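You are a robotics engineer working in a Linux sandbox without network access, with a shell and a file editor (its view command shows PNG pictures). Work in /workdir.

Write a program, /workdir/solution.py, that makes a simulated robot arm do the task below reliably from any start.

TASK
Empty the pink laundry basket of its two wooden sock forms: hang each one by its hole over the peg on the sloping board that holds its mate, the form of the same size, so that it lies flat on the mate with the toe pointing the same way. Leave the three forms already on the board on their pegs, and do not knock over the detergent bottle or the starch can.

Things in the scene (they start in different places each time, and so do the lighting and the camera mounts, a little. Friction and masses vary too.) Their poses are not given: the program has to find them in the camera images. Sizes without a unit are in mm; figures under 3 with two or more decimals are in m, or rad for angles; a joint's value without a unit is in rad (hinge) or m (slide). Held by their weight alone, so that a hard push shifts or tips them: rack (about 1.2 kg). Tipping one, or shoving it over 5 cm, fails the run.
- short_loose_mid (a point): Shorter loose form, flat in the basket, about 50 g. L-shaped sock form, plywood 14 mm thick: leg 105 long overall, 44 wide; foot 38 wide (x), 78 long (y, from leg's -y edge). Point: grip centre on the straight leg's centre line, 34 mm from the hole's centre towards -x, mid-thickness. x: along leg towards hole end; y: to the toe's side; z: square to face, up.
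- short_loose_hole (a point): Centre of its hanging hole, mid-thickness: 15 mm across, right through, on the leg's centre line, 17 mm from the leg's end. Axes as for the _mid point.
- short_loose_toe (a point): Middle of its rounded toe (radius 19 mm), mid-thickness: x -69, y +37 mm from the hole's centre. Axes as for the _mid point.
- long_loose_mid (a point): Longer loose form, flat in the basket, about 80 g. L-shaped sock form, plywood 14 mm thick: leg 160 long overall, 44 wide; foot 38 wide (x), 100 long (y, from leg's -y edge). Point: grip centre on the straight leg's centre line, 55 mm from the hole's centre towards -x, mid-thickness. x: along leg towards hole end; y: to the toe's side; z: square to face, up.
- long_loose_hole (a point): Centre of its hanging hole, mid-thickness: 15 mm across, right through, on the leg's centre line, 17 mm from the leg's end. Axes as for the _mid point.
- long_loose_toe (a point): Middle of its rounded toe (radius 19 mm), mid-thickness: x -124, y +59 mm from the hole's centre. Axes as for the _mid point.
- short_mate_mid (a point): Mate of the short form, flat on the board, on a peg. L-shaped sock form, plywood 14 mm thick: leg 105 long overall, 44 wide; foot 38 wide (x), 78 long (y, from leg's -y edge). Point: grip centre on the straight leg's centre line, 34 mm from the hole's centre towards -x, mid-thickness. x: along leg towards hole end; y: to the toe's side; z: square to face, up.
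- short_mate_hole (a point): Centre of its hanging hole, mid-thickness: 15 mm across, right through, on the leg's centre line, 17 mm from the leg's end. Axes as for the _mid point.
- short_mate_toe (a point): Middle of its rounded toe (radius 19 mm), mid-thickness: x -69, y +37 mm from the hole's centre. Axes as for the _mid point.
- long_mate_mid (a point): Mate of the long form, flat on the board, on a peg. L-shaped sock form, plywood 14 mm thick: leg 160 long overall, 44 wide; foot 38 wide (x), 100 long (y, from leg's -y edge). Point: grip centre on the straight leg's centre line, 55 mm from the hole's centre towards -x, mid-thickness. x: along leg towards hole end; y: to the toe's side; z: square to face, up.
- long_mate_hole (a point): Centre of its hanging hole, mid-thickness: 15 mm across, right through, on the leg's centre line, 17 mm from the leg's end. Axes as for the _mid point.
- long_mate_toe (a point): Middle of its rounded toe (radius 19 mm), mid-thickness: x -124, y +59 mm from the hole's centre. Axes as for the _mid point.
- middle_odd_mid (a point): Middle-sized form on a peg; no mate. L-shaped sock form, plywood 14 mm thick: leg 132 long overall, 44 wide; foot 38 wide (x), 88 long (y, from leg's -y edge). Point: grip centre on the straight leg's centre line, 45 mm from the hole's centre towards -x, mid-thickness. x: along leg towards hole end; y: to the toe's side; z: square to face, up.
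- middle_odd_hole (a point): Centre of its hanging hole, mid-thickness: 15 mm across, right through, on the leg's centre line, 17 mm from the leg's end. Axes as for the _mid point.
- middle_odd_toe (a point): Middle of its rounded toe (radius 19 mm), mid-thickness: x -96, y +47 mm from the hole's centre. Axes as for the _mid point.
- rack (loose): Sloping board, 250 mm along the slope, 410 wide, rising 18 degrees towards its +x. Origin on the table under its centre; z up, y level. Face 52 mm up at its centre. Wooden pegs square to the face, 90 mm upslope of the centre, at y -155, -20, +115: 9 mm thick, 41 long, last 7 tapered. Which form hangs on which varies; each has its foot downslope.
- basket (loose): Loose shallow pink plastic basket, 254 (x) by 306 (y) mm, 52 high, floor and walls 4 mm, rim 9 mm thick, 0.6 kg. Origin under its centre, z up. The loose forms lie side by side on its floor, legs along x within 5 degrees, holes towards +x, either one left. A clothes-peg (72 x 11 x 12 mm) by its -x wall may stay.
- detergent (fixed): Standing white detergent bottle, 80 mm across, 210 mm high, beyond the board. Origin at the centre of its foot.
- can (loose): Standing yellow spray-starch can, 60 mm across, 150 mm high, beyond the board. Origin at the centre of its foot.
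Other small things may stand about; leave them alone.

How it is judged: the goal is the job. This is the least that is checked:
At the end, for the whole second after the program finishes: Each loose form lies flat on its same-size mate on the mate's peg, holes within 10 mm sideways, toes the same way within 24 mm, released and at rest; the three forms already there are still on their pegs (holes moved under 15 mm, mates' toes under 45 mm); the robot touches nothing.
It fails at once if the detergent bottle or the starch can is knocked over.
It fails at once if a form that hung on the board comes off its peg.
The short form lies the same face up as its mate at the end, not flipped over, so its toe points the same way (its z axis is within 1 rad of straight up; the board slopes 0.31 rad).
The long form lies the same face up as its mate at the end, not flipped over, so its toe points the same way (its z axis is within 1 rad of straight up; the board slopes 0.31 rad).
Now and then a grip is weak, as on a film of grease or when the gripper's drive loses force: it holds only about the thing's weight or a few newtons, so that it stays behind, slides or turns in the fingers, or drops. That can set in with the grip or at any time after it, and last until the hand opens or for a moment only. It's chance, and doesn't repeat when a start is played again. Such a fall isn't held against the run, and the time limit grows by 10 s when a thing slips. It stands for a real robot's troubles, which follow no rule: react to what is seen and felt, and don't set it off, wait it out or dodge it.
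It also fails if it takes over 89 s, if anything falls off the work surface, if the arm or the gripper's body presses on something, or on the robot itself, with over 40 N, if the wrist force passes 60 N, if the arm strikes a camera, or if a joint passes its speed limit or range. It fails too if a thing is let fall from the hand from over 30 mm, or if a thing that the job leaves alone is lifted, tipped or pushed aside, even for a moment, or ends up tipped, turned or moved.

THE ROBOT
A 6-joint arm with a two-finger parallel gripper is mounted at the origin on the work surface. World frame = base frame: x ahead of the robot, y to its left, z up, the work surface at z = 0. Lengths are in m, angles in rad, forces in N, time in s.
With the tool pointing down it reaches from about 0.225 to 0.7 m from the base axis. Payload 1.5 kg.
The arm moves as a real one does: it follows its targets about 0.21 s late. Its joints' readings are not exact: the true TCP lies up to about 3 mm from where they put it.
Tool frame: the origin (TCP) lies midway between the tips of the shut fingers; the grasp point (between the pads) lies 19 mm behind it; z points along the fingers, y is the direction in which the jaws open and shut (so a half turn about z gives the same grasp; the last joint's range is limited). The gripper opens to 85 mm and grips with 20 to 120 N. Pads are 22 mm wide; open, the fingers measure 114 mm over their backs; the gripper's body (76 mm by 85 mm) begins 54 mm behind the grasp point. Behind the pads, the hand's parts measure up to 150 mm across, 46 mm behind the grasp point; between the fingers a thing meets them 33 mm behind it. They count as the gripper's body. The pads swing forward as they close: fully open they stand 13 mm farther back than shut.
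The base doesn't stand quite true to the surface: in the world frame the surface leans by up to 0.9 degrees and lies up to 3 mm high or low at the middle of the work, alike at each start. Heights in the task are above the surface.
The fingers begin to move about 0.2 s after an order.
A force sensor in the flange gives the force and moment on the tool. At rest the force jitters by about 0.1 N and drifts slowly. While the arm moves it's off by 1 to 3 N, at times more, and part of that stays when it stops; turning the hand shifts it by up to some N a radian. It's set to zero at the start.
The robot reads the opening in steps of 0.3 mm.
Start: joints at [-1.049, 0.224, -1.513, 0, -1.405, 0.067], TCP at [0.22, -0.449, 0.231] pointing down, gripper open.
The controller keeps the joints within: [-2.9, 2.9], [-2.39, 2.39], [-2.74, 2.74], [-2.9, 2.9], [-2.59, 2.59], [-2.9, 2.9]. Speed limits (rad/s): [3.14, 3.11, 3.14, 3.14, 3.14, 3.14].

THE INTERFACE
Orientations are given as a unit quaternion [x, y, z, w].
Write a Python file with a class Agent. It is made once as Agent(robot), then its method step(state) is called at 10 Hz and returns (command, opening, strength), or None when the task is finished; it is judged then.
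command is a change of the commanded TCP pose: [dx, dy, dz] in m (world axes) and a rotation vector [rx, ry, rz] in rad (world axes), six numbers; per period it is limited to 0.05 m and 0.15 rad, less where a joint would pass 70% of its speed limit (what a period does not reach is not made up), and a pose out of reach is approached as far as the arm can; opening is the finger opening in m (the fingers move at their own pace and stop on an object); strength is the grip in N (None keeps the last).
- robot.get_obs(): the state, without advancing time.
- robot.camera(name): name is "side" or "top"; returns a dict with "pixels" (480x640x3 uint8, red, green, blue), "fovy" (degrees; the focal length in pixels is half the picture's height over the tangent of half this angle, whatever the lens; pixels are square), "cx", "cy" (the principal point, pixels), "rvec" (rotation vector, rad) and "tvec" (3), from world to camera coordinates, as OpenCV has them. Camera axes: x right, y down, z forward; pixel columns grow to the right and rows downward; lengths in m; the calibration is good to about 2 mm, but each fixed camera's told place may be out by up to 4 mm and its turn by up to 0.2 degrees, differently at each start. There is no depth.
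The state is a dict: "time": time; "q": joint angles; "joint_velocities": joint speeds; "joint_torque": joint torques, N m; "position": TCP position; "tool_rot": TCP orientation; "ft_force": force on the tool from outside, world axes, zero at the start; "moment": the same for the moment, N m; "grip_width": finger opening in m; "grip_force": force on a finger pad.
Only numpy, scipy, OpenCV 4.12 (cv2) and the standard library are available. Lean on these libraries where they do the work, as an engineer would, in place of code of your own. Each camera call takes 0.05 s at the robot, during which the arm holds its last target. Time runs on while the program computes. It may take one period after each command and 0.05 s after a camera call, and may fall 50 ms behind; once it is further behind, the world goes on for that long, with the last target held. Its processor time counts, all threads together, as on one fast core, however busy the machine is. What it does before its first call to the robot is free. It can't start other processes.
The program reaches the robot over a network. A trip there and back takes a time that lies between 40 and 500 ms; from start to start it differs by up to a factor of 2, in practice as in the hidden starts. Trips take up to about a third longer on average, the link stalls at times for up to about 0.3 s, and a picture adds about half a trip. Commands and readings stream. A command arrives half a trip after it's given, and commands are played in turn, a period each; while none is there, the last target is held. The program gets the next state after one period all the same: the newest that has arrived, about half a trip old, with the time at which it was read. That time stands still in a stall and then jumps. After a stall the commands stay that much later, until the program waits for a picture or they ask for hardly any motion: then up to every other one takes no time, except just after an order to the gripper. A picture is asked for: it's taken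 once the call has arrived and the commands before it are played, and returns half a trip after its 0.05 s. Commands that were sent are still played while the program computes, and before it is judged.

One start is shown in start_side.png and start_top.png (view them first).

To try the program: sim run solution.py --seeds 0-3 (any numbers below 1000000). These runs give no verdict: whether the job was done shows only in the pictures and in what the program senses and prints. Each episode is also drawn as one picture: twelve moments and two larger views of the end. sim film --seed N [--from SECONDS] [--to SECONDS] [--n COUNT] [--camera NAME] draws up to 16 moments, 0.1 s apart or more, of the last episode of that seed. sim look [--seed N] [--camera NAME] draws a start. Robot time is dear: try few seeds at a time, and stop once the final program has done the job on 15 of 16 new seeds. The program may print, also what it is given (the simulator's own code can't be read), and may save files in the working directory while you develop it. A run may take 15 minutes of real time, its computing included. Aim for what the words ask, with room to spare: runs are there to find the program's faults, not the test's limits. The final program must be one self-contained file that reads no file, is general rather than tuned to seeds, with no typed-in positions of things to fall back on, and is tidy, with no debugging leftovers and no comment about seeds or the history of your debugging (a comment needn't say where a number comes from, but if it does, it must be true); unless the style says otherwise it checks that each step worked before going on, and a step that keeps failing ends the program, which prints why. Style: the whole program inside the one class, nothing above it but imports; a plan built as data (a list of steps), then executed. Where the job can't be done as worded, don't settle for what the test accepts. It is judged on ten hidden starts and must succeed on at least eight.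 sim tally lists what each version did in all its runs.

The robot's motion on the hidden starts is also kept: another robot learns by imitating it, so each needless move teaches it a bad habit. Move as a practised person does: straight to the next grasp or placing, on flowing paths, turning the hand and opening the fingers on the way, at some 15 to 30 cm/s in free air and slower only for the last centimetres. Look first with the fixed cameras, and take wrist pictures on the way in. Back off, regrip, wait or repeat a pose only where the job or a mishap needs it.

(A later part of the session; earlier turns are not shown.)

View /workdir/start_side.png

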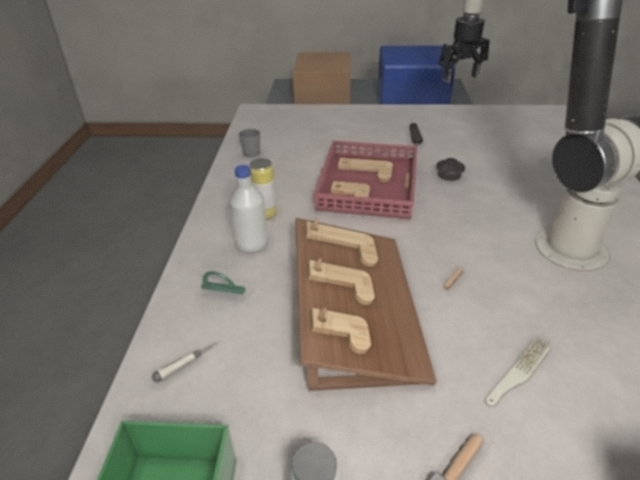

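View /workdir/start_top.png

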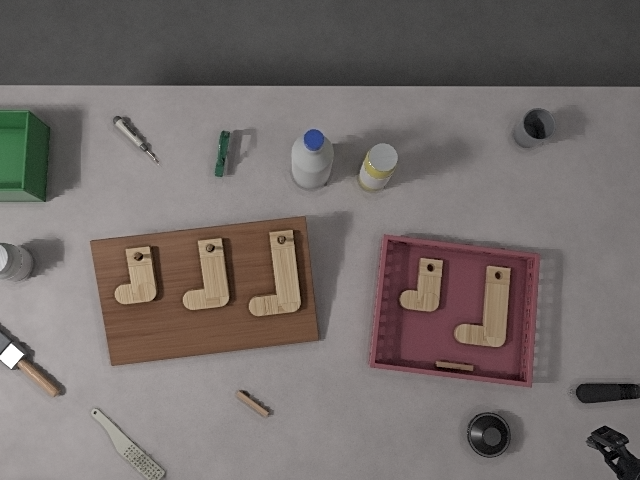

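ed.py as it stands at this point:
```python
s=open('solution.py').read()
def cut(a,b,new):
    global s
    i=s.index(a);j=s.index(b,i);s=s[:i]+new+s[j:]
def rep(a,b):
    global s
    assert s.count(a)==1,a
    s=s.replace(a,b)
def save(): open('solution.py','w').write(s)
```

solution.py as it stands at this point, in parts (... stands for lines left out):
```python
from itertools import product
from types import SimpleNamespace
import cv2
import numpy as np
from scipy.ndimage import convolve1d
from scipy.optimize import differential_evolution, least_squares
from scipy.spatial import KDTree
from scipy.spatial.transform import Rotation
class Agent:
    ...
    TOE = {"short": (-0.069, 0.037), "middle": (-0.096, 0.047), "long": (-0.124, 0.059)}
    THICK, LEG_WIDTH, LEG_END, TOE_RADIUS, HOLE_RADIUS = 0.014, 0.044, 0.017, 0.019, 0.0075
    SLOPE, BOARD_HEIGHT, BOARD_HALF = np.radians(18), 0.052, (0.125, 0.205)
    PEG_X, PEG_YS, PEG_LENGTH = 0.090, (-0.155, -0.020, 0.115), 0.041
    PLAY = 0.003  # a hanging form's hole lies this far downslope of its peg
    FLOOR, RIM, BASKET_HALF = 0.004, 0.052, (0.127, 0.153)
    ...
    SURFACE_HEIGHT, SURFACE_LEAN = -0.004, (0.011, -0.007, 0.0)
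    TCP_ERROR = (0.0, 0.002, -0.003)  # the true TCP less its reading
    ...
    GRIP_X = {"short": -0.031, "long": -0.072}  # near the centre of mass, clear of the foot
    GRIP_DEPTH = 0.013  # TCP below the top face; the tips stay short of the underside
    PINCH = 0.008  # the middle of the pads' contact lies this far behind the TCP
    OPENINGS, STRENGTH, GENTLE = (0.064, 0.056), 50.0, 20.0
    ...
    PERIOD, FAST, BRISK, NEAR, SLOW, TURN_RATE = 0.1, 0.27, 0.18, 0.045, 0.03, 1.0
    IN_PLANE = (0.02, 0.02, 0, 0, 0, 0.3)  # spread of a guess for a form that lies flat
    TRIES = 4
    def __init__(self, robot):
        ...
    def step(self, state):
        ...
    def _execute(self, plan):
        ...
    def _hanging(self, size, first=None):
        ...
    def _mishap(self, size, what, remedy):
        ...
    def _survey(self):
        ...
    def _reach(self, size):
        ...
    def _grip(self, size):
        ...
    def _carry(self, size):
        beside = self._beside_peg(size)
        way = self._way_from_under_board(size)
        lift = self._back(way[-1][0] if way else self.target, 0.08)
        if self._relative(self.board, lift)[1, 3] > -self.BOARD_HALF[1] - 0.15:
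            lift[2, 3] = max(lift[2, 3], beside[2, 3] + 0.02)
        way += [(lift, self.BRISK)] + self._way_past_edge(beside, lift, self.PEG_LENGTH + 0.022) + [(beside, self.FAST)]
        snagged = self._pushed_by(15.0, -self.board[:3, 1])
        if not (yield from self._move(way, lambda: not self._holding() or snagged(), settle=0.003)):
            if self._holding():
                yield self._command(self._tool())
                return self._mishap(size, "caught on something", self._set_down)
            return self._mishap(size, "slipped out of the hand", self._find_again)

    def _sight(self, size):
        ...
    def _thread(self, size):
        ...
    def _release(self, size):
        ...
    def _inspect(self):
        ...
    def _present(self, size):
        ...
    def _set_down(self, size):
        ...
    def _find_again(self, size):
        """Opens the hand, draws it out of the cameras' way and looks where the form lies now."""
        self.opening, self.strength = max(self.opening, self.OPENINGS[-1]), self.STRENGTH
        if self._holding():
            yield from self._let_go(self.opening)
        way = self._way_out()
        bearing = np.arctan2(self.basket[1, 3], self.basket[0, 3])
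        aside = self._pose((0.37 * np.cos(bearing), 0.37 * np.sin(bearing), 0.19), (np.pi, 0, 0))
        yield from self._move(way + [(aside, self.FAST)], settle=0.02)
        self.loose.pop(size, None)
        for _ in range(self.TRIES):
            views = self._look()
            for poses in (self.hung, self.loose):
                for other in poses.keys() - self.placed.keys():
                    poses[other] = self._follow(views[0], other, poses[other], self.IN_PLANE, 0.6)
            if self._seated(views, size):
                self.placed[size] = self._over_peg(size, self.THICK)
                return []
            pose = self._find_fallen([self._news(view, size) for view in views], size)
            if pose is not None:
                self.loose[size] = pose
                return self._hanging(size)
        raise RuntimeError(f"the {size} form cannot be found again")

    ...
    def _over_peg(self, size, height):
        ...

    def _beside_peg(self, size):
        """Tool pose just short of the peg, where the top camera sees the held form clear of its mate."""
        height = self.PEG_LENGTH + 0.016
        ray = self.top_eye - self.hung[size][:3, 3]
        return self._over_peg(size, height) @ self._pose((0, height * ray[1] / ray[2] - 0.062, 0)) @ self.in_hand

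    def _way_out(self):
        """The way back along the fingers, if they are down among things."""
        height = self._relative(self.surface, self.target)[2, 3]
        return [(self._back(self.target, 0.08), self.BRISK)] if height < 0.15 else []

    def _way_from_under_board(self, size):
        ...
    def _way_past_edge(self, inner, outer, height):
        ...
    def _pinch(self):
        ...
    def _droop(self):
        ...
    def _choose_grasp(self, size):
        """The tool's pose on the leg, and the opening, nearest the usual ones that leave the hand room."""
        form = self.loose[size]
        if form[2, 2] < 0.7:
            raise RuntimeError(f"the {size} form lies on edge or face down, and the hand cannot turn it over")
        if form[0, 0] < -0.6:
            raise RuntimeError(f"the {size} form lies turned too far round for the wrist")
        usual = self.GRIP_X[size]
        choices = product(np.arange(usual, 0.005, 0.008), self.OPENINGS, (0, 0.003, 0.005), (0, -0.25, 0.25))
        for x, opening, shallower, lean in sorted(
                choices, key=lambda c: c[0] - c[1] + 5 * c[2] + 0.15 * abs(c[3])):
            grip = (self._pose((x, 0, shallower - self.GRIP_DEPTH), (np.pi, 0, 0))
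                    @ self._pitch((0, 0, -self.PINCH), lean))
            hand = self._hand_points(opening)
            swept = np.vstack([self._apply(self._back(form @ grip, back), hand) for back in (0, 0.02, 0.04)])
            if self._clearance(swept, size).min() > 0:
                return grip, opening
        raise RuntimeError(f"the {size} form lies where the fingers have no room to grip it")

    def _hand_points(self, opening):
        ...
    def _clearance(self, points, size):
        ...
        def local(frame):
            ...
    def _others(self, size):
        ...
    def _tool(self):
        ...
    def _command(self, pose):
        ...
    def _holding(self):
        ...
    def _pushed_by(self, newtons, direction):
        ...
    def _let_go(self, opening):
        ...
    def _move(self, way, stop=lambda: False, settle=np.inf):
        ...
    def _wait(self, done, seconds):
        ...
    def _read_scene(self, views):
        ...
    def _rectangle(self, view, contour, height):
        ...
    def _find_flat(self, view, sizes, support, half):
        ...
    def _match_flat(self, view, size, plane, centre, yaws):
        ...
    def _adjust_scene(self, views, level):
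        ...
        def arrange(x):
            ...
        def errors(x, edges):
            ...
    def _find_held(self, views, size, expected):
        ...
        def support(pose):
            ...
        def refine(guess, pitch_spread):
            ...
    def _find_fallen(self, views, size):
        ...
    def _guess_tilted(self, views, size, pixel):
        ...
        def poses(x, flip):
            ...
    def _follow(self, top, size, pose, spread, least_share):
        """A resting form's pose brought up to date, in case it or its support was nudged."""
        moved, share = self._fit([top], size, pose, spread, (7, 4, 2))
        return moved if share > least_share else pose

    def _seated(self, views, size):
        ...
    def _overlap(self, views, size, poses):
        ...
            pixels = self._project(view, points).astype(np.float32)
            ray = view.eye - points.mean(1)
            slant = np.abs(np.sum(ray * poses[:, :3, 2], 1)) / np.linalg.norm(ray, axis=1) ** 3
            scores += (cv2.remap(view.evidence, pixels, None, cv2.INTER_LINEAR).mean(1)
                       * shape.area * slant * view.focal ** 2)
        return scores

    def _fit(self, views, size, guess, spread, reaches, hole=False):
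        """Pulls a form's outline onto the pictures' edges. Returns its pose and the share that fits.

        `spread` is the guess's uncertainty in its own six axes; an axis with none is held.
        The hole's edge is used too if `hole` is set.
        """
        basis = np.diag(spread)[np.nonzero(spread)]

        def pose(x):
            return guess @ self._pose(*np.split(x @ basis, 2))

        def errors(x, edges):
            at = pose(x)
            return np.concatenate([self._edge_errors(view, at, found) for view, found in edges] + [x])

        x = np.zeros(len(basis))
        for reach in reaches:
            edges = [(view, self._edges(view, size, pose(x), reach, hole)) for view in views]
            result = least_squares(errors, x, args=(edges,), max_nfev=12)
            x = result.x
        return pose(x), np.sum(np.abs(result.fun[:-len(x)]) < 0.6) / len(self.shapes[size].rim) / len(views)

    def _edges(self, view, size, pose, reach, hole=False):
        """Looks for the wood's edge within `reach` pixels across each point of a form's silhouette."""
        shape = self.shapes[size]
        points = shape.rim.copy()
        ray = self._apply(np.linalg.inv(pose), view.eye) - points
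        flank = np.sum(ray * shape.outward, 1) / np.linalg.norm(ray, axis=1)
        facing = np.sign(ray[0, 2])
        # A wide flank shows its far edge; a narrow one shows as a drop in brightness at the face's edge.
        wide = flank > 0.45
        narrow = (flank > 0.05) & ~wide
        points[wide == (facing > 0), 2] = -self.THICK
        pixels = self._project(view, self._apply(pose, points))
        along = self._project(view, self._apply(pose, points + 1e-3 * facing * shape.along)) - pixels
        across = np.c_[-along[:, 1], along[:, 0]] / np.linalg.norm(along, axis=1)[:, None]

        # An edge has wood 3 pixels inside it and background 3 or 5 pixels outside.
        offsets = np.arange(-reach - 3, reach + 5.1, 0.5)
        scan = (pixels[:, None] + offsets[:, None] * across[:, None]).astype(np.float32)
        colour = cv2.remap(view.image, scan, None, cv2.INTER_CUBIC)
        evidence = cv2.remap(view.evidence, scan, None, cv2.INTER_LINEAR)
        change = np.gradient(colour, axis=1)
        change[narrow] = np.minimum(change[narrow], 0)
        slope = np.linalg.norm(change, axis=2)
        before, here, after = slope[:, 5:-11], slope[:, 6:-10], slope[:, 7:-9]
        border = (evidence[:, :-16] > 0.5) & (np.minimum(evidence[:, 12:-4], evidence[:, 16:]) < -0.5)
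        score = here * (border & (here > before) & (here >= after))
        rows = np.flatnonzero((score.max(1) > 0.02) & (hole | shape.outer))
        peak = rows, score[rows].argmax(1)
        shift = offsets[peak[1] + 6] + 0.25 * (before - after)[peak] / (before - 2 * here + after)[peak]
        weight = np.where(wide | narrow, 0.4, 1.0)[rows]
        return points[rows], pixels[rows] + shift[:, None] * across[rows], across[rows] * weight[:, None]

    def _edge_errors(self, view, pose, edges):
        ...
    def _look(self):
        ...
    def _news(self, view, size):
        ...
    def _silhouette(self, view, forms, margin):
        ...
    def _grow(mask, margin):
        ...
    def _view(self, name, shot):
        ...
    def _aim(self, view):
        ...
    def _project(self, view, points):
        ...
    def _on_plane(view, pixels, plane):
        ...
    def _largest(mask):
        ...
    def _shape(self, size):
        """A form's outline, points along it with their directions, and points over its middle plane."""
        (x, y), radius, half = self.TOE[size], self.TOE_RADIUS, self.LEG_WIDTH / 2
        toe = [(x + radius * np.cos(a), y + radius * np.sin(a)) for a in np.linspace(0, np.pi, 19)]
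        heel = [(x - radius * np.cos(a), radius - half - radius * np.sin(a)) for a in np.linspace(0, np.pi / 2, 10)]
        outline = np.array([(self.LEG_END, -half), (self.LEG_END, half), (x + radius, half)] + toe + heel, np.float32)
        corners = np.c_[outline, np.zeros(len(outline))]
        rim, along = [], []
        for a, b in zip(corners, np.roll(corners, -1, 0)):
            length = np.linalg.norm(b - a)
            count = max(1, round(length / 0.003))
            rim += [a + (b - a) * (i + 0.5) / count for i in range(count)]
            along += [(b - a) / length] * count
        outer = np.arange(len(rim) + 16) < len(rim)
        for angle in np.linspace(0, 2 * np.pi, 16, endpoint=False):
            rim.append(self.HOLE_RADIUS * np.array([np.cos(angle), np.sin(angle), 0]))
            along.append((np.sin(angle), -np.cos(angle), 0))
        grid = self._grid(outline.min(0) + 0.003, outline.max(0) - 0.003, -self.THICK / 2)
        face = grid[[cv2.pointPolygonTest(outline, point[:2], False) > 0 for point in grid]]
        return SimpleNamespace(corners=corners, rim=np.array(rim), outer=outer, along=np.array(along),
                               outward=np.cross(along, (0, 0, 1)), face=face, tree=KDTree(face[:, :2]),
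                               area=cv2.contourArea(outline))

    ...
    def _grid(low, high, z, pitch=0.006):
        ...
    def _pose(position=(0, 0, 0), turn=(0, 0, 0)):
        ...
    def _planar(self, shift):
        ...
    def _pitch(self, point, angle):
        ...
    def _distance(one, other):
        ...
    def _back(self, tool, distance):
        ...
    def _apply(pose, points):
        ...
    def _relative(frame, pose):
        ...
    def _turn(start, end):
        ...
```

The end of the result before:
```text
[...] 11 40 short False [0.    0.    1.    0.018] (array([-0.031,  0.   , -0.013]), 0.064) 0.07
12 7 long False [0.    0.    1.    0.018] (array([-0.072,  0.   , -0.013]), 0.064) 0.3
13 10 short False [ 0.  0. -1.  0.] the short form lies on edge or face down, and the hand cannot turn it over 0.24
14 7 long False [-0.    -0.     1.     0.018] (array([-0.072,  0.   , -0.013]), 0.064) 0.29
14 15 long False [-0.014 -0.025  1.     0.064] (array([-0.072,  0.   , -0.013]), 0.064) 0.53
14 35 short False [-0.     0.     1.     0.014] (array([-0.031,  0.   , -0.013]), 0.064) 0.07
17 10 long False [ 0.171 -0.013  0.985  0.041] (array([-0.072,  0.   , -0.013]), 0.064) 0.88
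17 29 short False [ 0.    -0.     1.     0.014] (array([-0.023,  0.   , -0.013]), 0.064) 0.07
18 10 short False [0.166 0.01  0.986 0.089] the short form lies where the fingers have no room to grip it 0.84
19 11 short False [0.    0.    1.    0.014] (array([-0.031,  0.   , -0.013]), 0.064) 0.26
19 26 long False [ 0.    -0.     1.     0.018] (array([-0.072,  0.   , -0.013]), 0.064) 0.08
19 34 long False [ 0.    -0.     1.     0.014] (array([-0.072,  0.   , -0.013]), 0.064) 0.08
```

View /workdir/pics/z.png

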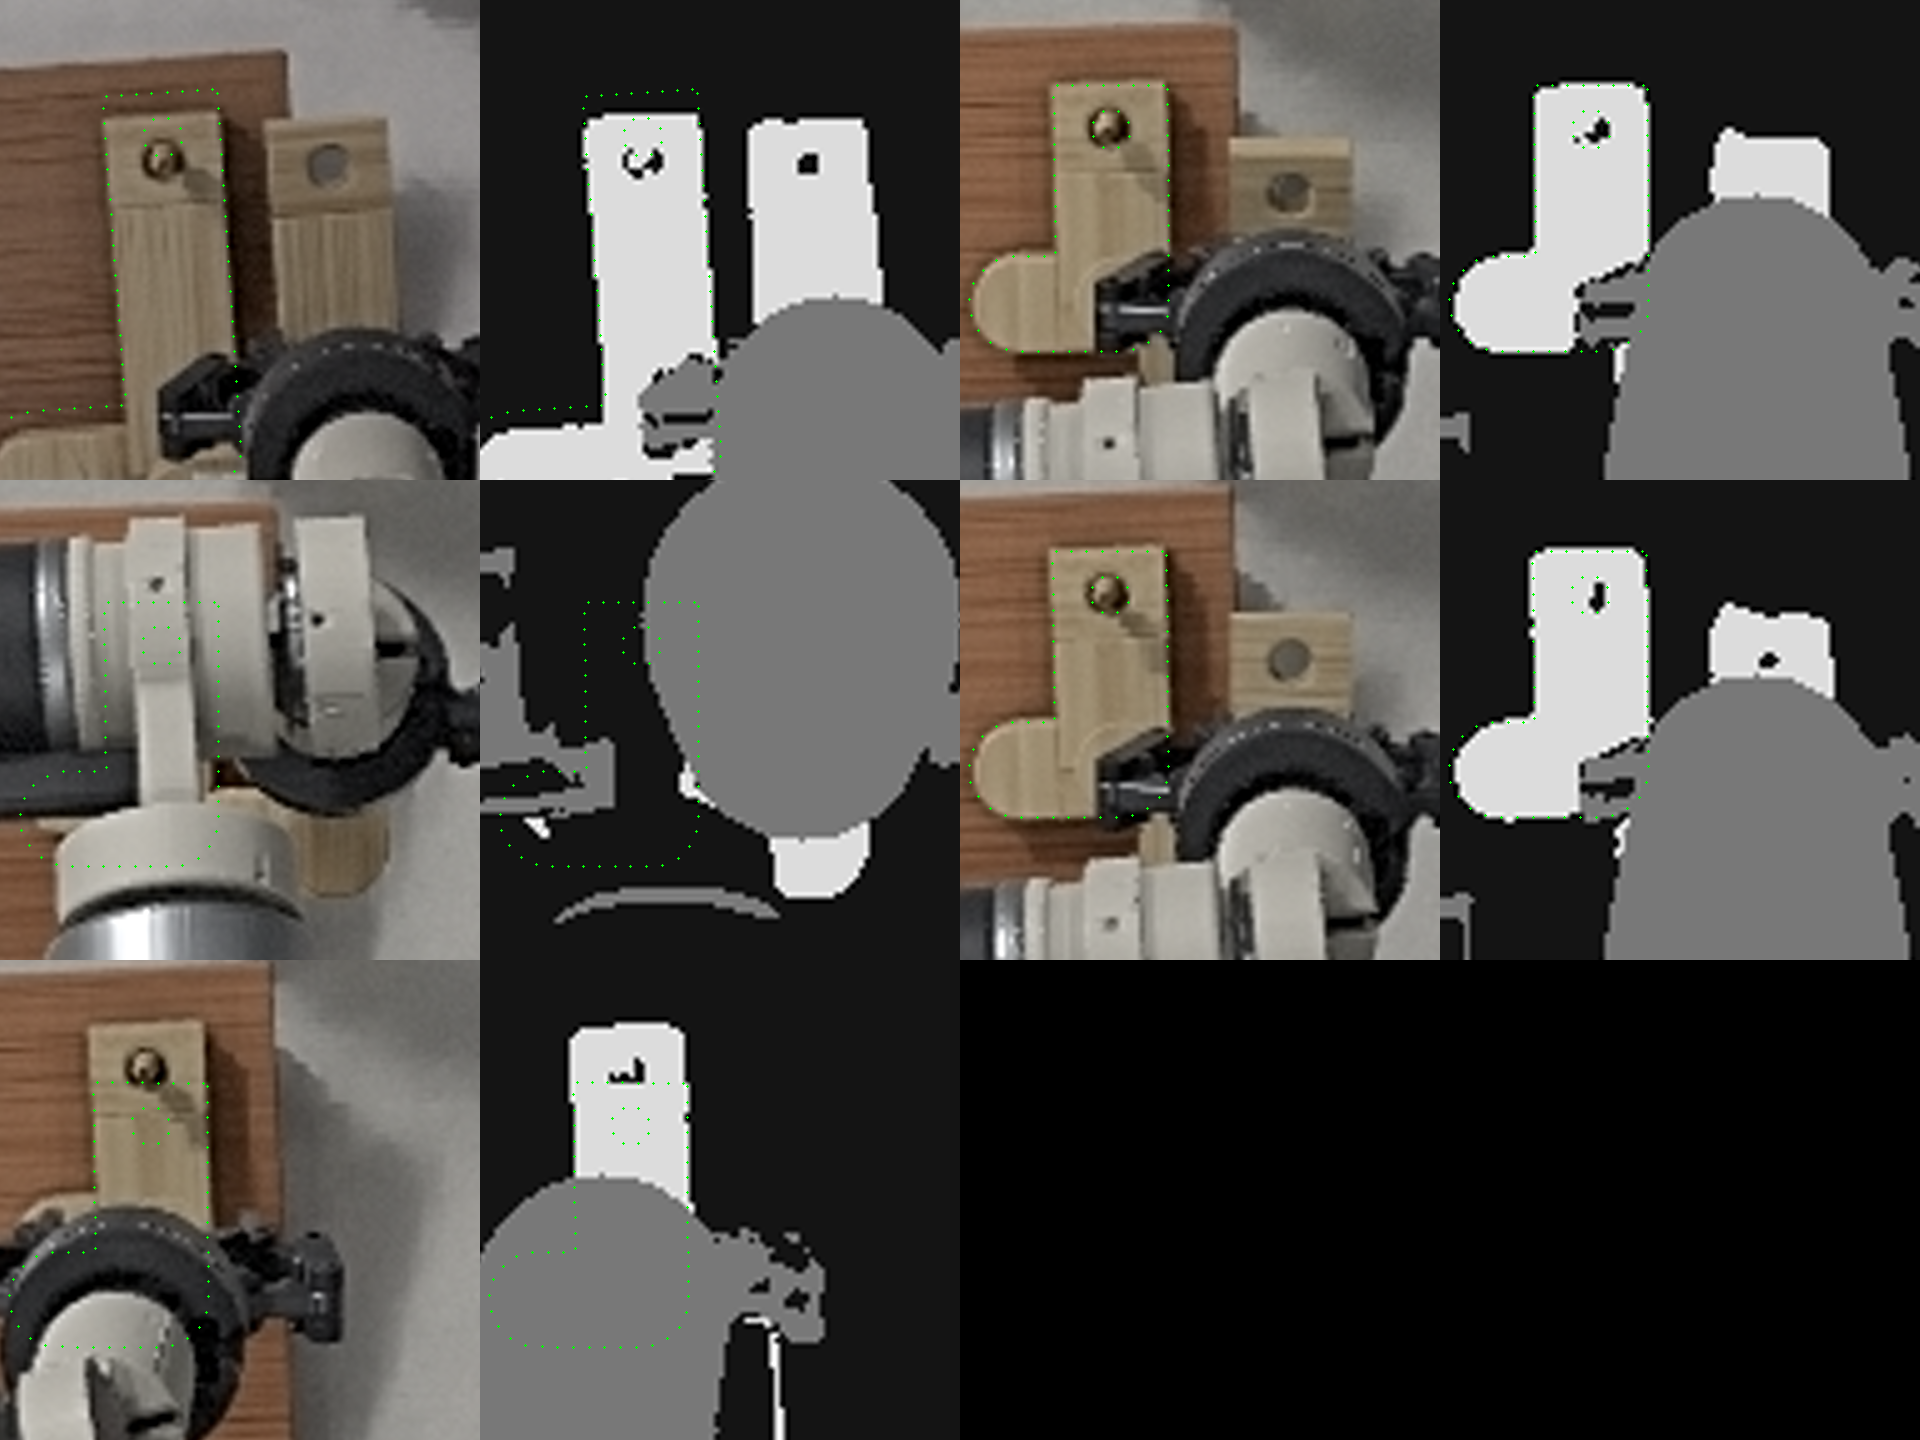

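```bash
cd /workdir; python3 - <<'E'
from ed import *
rep("spread, reaches, hole=False):",'spread, reaches, part="outline"):')
rep("        The hole's edge is used too if `hole` is set.\n","        The top view uses only the named part, as the arm may hide the rest.\n")
rep("            edges = [(view, self._edges(view, size, pose(x), reach, hole)) for view in views]\n",'''            edges = [(view, self._edges(view, size, pose(x), reach, part if view.name == "top" else "outline"))
                     for view in views]
''')
rep("pose, reach, hole=False):",'pose, reach, part="outline"):')
rep("(hole | shape.outer)","shape.parts[part]")
import ed
ed.s=ed.s.replace("hole=True",'"leg and hole"')
rep('''            return self._fit(views, size, guess, (0.004, 0.004, 0.001, 0, pitch_spread, 0.005), (5, 2), "leg and hole")[0]
''','''            spread = (0.004, 0.004, 0.0015, 0, pitch_spread, 0.005)
            return self._fit(views, size, guess, spread, (5, 2), "leg and hole")[0]
''')
rep("pose, spread, (7, 4, 2))",'pose, spread, (8, 4, 2), "leg")')
rep("poses[other], self.IN_PLANE, 0.6)","poses[other], self.IN_PLANE, 0.35)")
rep("        grid = self._grid(outline",'''        leg = np.array(rim)[:, 0] > x + radius + 0.001
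        parts = {"outline": outer, "leg": outer & leg, "leg and hole": leg}
        grid = self._grid(outline''')
rep("outer=outer,","parts=parts,")
cut("        height = self.PEG_LENGTH + 0.016","    def _way_out",'''        height = self.PEG_LENGTH + 0.016 + 0.09 * abs(self._droop())
        ray = self.top_eye - self.hung[size][:3, 3]
        square = self._pitch(self._pinch(), -self._droop()) @ self.in_hand
        return self._over_peg(size, height) @ self._pose((0, height * ray[1] / ray[2] - 0.062, 0)) @ square

''')
rep("        way += [(lift, self.BRISK)] + self._way_past_edge(beside, lift, self.PEG_LENGTH + 0.022) +","        height = self._relative(self.board, beside)[2, 3] + 0.005\n        way += [(lift, self.BRISK)] + self._way_past_edge(beside, lift, height) +")
rep("(0, 0.003, 0.005), (0, -0.25","(0, 0.003, 0.006), (0, -0.25")
save()
E
python3 chk.py 0 1 2 3 4 5 6 7 8 14 15 17 19 | cut -c1-100; python3 chk.py 16
```

View /workdir/pics/z.png

```text
Traceback (most recent call last):
  File "/workdir/chk.py", line 19, in <module>
    print(seed,k,'mate',a._relative(h,a.hung[k])[:2,3]*1e3,'%.1f'%np.degrees(a._turn(h,a.hung[k])[2]),d[:3,3]*1e3,np.degrees(a._turn(np.eye(4),d)),'share %.2f'%a._fit(nv[:1],k,p,(.004,.004,0,0,0,0),(2,),True)[1],'thread F',F[abs(F).argmax(0),[0,1,2]])
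                                                                                                                                                                ~~~~~~^^^^^^^^^^^^^^^^^^^^^^^^^^^^^^^^^^^^^^^^^^
  File "/workdir/solution.py", line 577, in _fit
    edges = [(view, self._edges(view, size, pose(x), reach, part if view.name == "top" else "outline"))
                    ~~~~~~~~~~~^^^^^^^^^^^^^^^^^^^^^^^^^^^^^^^^^^^^^^^^^^^^^^^^^^^^^^^^^^^^^^^^^^^^^^^
  File "/workdir/solution.py", line 609, in _edges
    rows = np.flatnonzero((score.max(1) > 0.02) & shape.parts[part])
                                                  ~~~~~~~~~~~^^^^^^
KeyError: True
Traceback (most recent call last):
  File "/workdir/chk.py", line 19, in <module>
    print(seed,k,'mate',a._relative(h,a.hung[k])[:2,3]*1e3,'%.1f'%np.degrees(a._turn(h,a.hung[k])[2]),d[:3,3]*1e3,np.degrees(a._turn(np.eye(4),d)),'share %.2f'%a._fit(nv[:1],k,p,(.004,.004,0,0,0,0),(2,),True)[1],'thread F',F[abs(F).argmax(0),[0,1,2]])
                                                                                                                                                                ~~~~~~^^^^^^^^^^^^^^^^^^^^^^^^^^^^^^^^^^^^^^^^^^
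  File "/workdir/solution.py", line 577, in _fit
    edges = [(view, self._edges(view, size, pose(x), reach, part if view.name == "top" else "outline"))
                    ~~~~~~~~~~~^^^^^^^^^^^^^^^^^^^^^^^^^^^^^^^^^^^^^^^^^^^^^^^^^^^^^^^^^^^^^^^^^^^^^^^
  File "/workdir/solution.py", line 609, in _edges
    rows = np.flatnonzero((score.max(1) > 0.02) & shape.parts[part])
                                                  ~~~~~~~~~~~^^^^^^
KeyError: True
```

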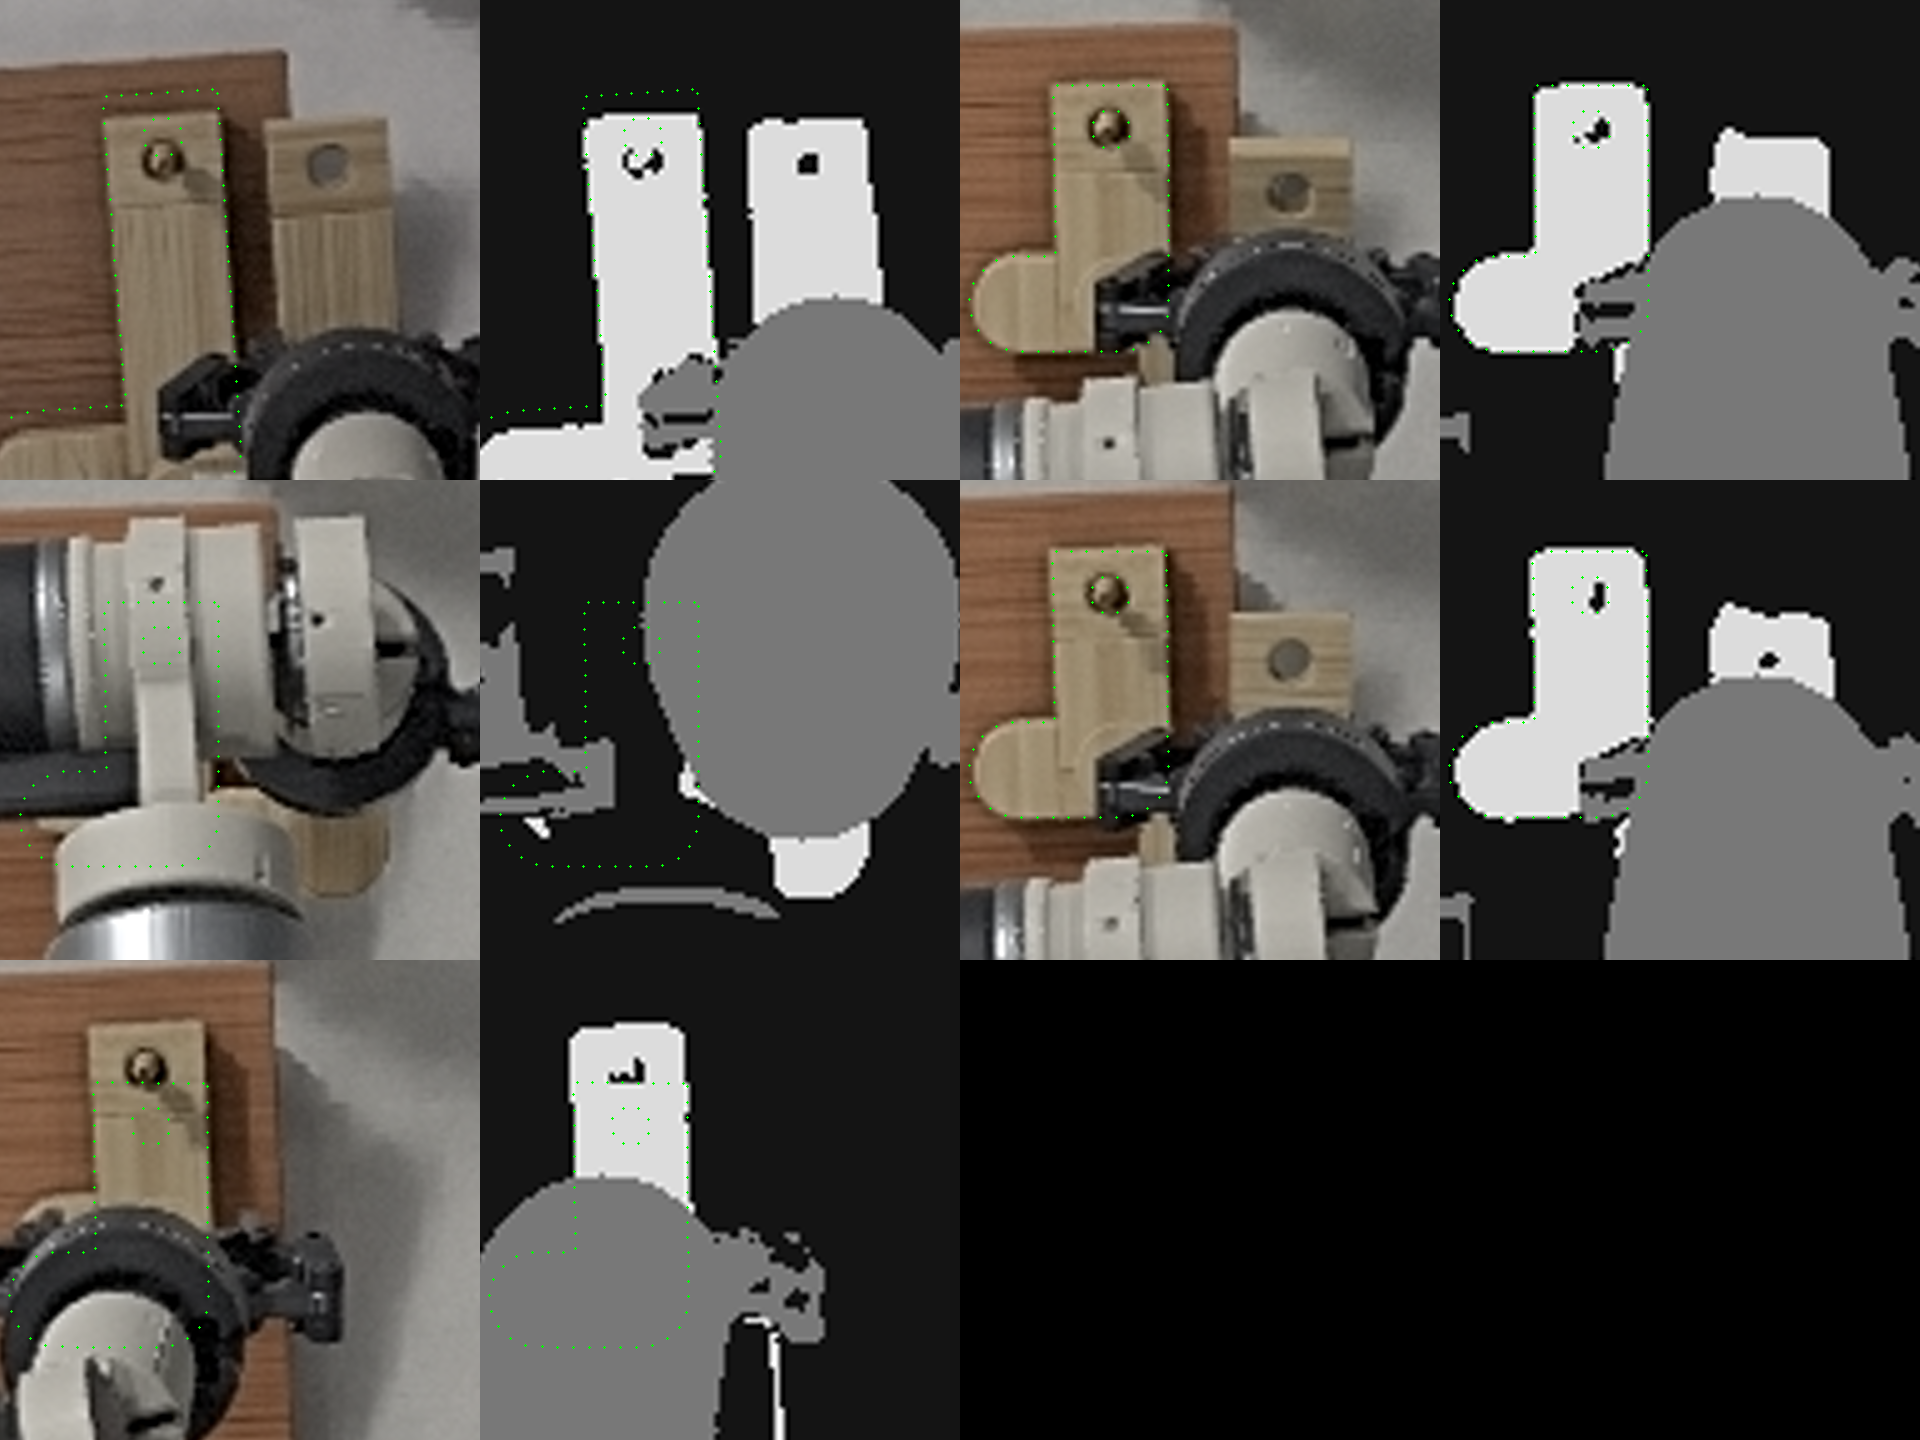

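```bash
cd /workdir; sed -i 's/(2,),True)/(2,),"leg and hole")/' chk.py; python3 chk.py 0 1 2 3 4 5 6 7 8 14 15 17 19 | cut -c1-90; python3 chk.py 16| cut -c1-90
```

View /workdir/pics/z.png

```text
0 short mate [0.3 0.1] 0.0 [ 0.9  1.9 -0.1] [ 0.  0. -0.] share 0.30 thread F [ 0.7 -4.   
0 long mate [0.1 0.9] -0.0 [ 1.   2.2 -0.4] [-0.  0.  0.] share 0.30 thread F [1.7 1.9 1.4
0 seated [True, True] [[45, 25], [7, 41], [105, 57]]
1 short mate [ 1.4 -0. ] -0.0 [ 3.1  5.2 -0.1] [-0.  -0.   0.1] share 0.31 thread F [-1.  
1 long mate [1.5 0. ] 0.0 [ 2.   2.6 -0.3] [-0.  0.  0.] share 0.31 thread F [-1.5 -4.9  2
1 seated [True, True] [[60, 37], [22, 87], [90, 45]]
2 short mate [0.6 0. ] -0.0 [-0.7  3.8 -0.4] [ 0. -0. -0.] share 0.31 thread F [-0.8  0.9 
2 long mate [1.1 0. ] -0.0 [ 0.4  3.6 -1.8] [ 0. -0.  0.] share 0.44 thread F [ 4.   2.1 1
2 seated [True, True] [[71, 42], [34, 92], [100, 67]]
3 long mate [1.2 0. ] 0.0 [ 0.6 -2.2  0.4] [ 0.  -0.  -0.1] share 0.44 thread F [-1.1 -1. 
3 short mate [ 0.9 -0. ] 0.0 [-0.4 -1.6  1.2] [ 0. -0.  0.] share 0.39 thread F [ 1.8 -1. 
3 seated [True, True] [[72, 40], [26, 59], [31, 26]]
4 short mate [ 0.2 -0. ] -0.0 [ 0.8 -1.2 -0.3] [ 0.  0. -0.] share 0.33 thread F [-1.1  1.
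4 long mate [0.1 0. ] -0.0 [ 0.5 -1.4 -0.3] [ 0.  -0.  -0.1] share 0.40 thread F [1.9 1.7 
4 seated [True, True] [[41, 27], [33, 94], [105, 66]]
5 short mate [ 1.3 -0.1] 0.0 [ 1.6 -0.8  0.1] [ 0. -0.  0.] share 0.32 thread F [1.  0.9 1
5 long mate [ 1.3 -0. ] -0.0 [ 1.1 -0.7  0.4] [-0.  0. -0.] share 0.40 thread F [0.7 1.  1
5 seated [True, True] [[52, 26], [11, 47], [98, 39]]
6 short mate [ 0.2 -0. ] 0.0 [-0.3  0.   0.3] [-0.  0.  0.] share 0.32 thread F [ 1.  -1. 
6 long mate [ 0.8 -0. ] -0.0 [ 0.2 -1.4  0.2] [-0.  -0.   0.1] share 0.39 thread F [-0.9 -
6 seated [True, True] [[74, 47], [30, 92], [95, 63]]
7 short mate [ 0.2 -0. ] 0.0 [-2.6 -0.5 -0. ] [ 0.  0. -0.] share 0.36 thread F [-1.  -1.3
7 long mate [ 0.3 -0. ] -0.0 [ 0.4 -0.8 -0.3] [-0.   0.   0.1] share 0.42 thread F [-1.1  
7 seated [True, True] [[74, 45], [32, 92], [99, 71]]
8 short mate [0.3 0.1] -0.0 [ 0.8 -3.9 -0.4] [-0. -0. -0.] share 0.35 thread F [-1.1  1.6 
8 long mate [ 0.4 -0. ] -0.0 [ 2.3 -3.9  5.9] [ 0.  -4.1 -0.2] share 0.43 thread F [0.9 1.
8 seated [True, True] [[71, 44], [28, 91], [93, 69]]
14 long mate [1.3 0. ] -0.0 [ 2.1  1.3 -0.1] [-0.  0. -0.] share 0.37 thread F [-1.3 -1.1 
14 short mate [ 1.7 -0.1] -0.0 [0.7 1.6 0.3] [-0.  0.  0.] share 0.31 thread F [-1.5  1.4 
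14 short mate [0.  0.2] -0.0 [3.  2.1 1. ] [ 0. -0.  0.] share 0.32 thread F [-1.5  1.4  1
14 seated [True, True] [[69, 33], [29, 92], [75, 45]]
15 short mate [ 1.4 -0. ] 0.0 [-1.3  2.   0.1] [ 0. -0.  0.] share 0.32 thread F [ 6.4 -3.
15 short mate [4.6 1.8] 0.0 [ 0.5 -3.  -0.4] [-0.  0. -0.] share 0.33 thread F [ 6.4 -3.8 
15 long mate [5.  1.3] 0.0 [-1.5  1.4  0.4] [0. 0. 0.] share 0.39 thread F [-3.1 -2.9  9.9
15 long mate [0.1 0. ] -0.0 [ 1.4 -2.4  5.9] [ 0.  -4.3 -0. ] share 0.39 thread F [-3.1 -2
15 seated [True, True] [[49, 38], [9, 46], [78, 43]]
17 long mate [0. 0.] -0.0 [-9.4  2.1 34.4] [  0.  -28.4  -0. ] share 0.34 thread F [-1.1 -
17 long mate [ 0.1 -0. ] -0.0 [-0.4  2.3  0.8] [-0.   0.   0.1] share 0.42 thread F [-1.1 
17 short mate [0.2 0. ] -0.0 [-3.8  2.2 -0.3] [-0.  0. -0.] share 0.35 thread F [ 1.4 -1.2
17 seated [True, True] [[74, 42], [10, 29], [75, 61]]
19 short mate [0.3 0. ] -0.0 [0.7 2.6 0. ] [0.  0.  0.1] share 0.34 thread F [ 2.3 -2.6  1
19 short mate [ 0.1 -0.1] -0.0 [-0.7  1.8  4.6] [  0.  -10.3  -0. ] share 0.26 thread F [ 
19 long mate [-8.5 12.4] -0.2 [-2.3  1.3 -1. ] [-0.  -0.  -0.1] share 0.40 thread F [-3.  
19 long mate [1.2 0.3] -0.2 [ 0.7 -2.6 -1.2] [-0.  -0.  -0.1] share 0.40 thread F [-3.  -2
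19 long mate [2.3 0.3] -0.1 [ 0.4 -3.6  8.1] [-0.  -6.4  0. ] share 0.39 thread F [-3.  -2
19 long mate [2.  0.3] -0.1 [ 1.  -2.4 -1.7] [ 0.   0.  -0.1] share 0.39 thread F [-3.  -2
16 long mate [7.4 2. ] 0.1 [ 2.3 -4.3 10.9] [ 0.  -8.3 -0.1] share 0.39 thread F [ 2.6 -2.
16 long mate [-3.9 -0. ] -0.0 [-0.  -4.3 -1.2] [ 0.  -0.  -0.1] share 0.36 thread F [ 2.6 
16 short mate [15.4  4.1] 0.1 [-0.7 -4.5  7.5] [  0.  -16.7  -0. ] share 0.15 thread F [-2
16 short NONE
16 short mate [-0. -0.] 0.0 [-0. -0. -0.] [0. 0. 0.] share 0.00 thread F [-2.4 -1.8 15.8]
16 short NONE
16 short mate [-0. -0.] 0.0 [-0. -0. -0.] [0. 0. 0.] share 0.00 thread F [-2.4 -1.8 15.8]
16 short mate [5.7 0.4] 0.1 [ 3.3 -4.2  0.5] [ 0. -0.  0.] share 0.32 thread F [-2.4 -1.8 
16 seated [True, False] [[17, 65], [26, 88], [61, 50]]
16 seated [True, False] [[17, 66], [25, 88], [61, 52]]
16 short mate [1.9 0.3] 0.1 [ 2.5 -3.8  0.3] [0. 0. 0.] share 0.30 thread F [-2.4 -1.8 15.
16 seated [True, False] [[18, 64], [24, 86], [54, 48]]
16 short mate [0.7 0.2] 0.1 [ 2.3 -3.8  0.1] [-0.  0.  0.] share 0.31 thread F [-2.4 -1.8 
16 seated [True, False] [[17, 66], [26, 89], [54, 47]]
16 short mate [0.2 0.1] 0.1 [ 2.6 -4.  -0.1] [0. 0. 0.] share 0.32 thread F [-2.4 -1.8 15.
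16 seated [True, False] [[16, 65], [26, 88], [58, 41]]
```

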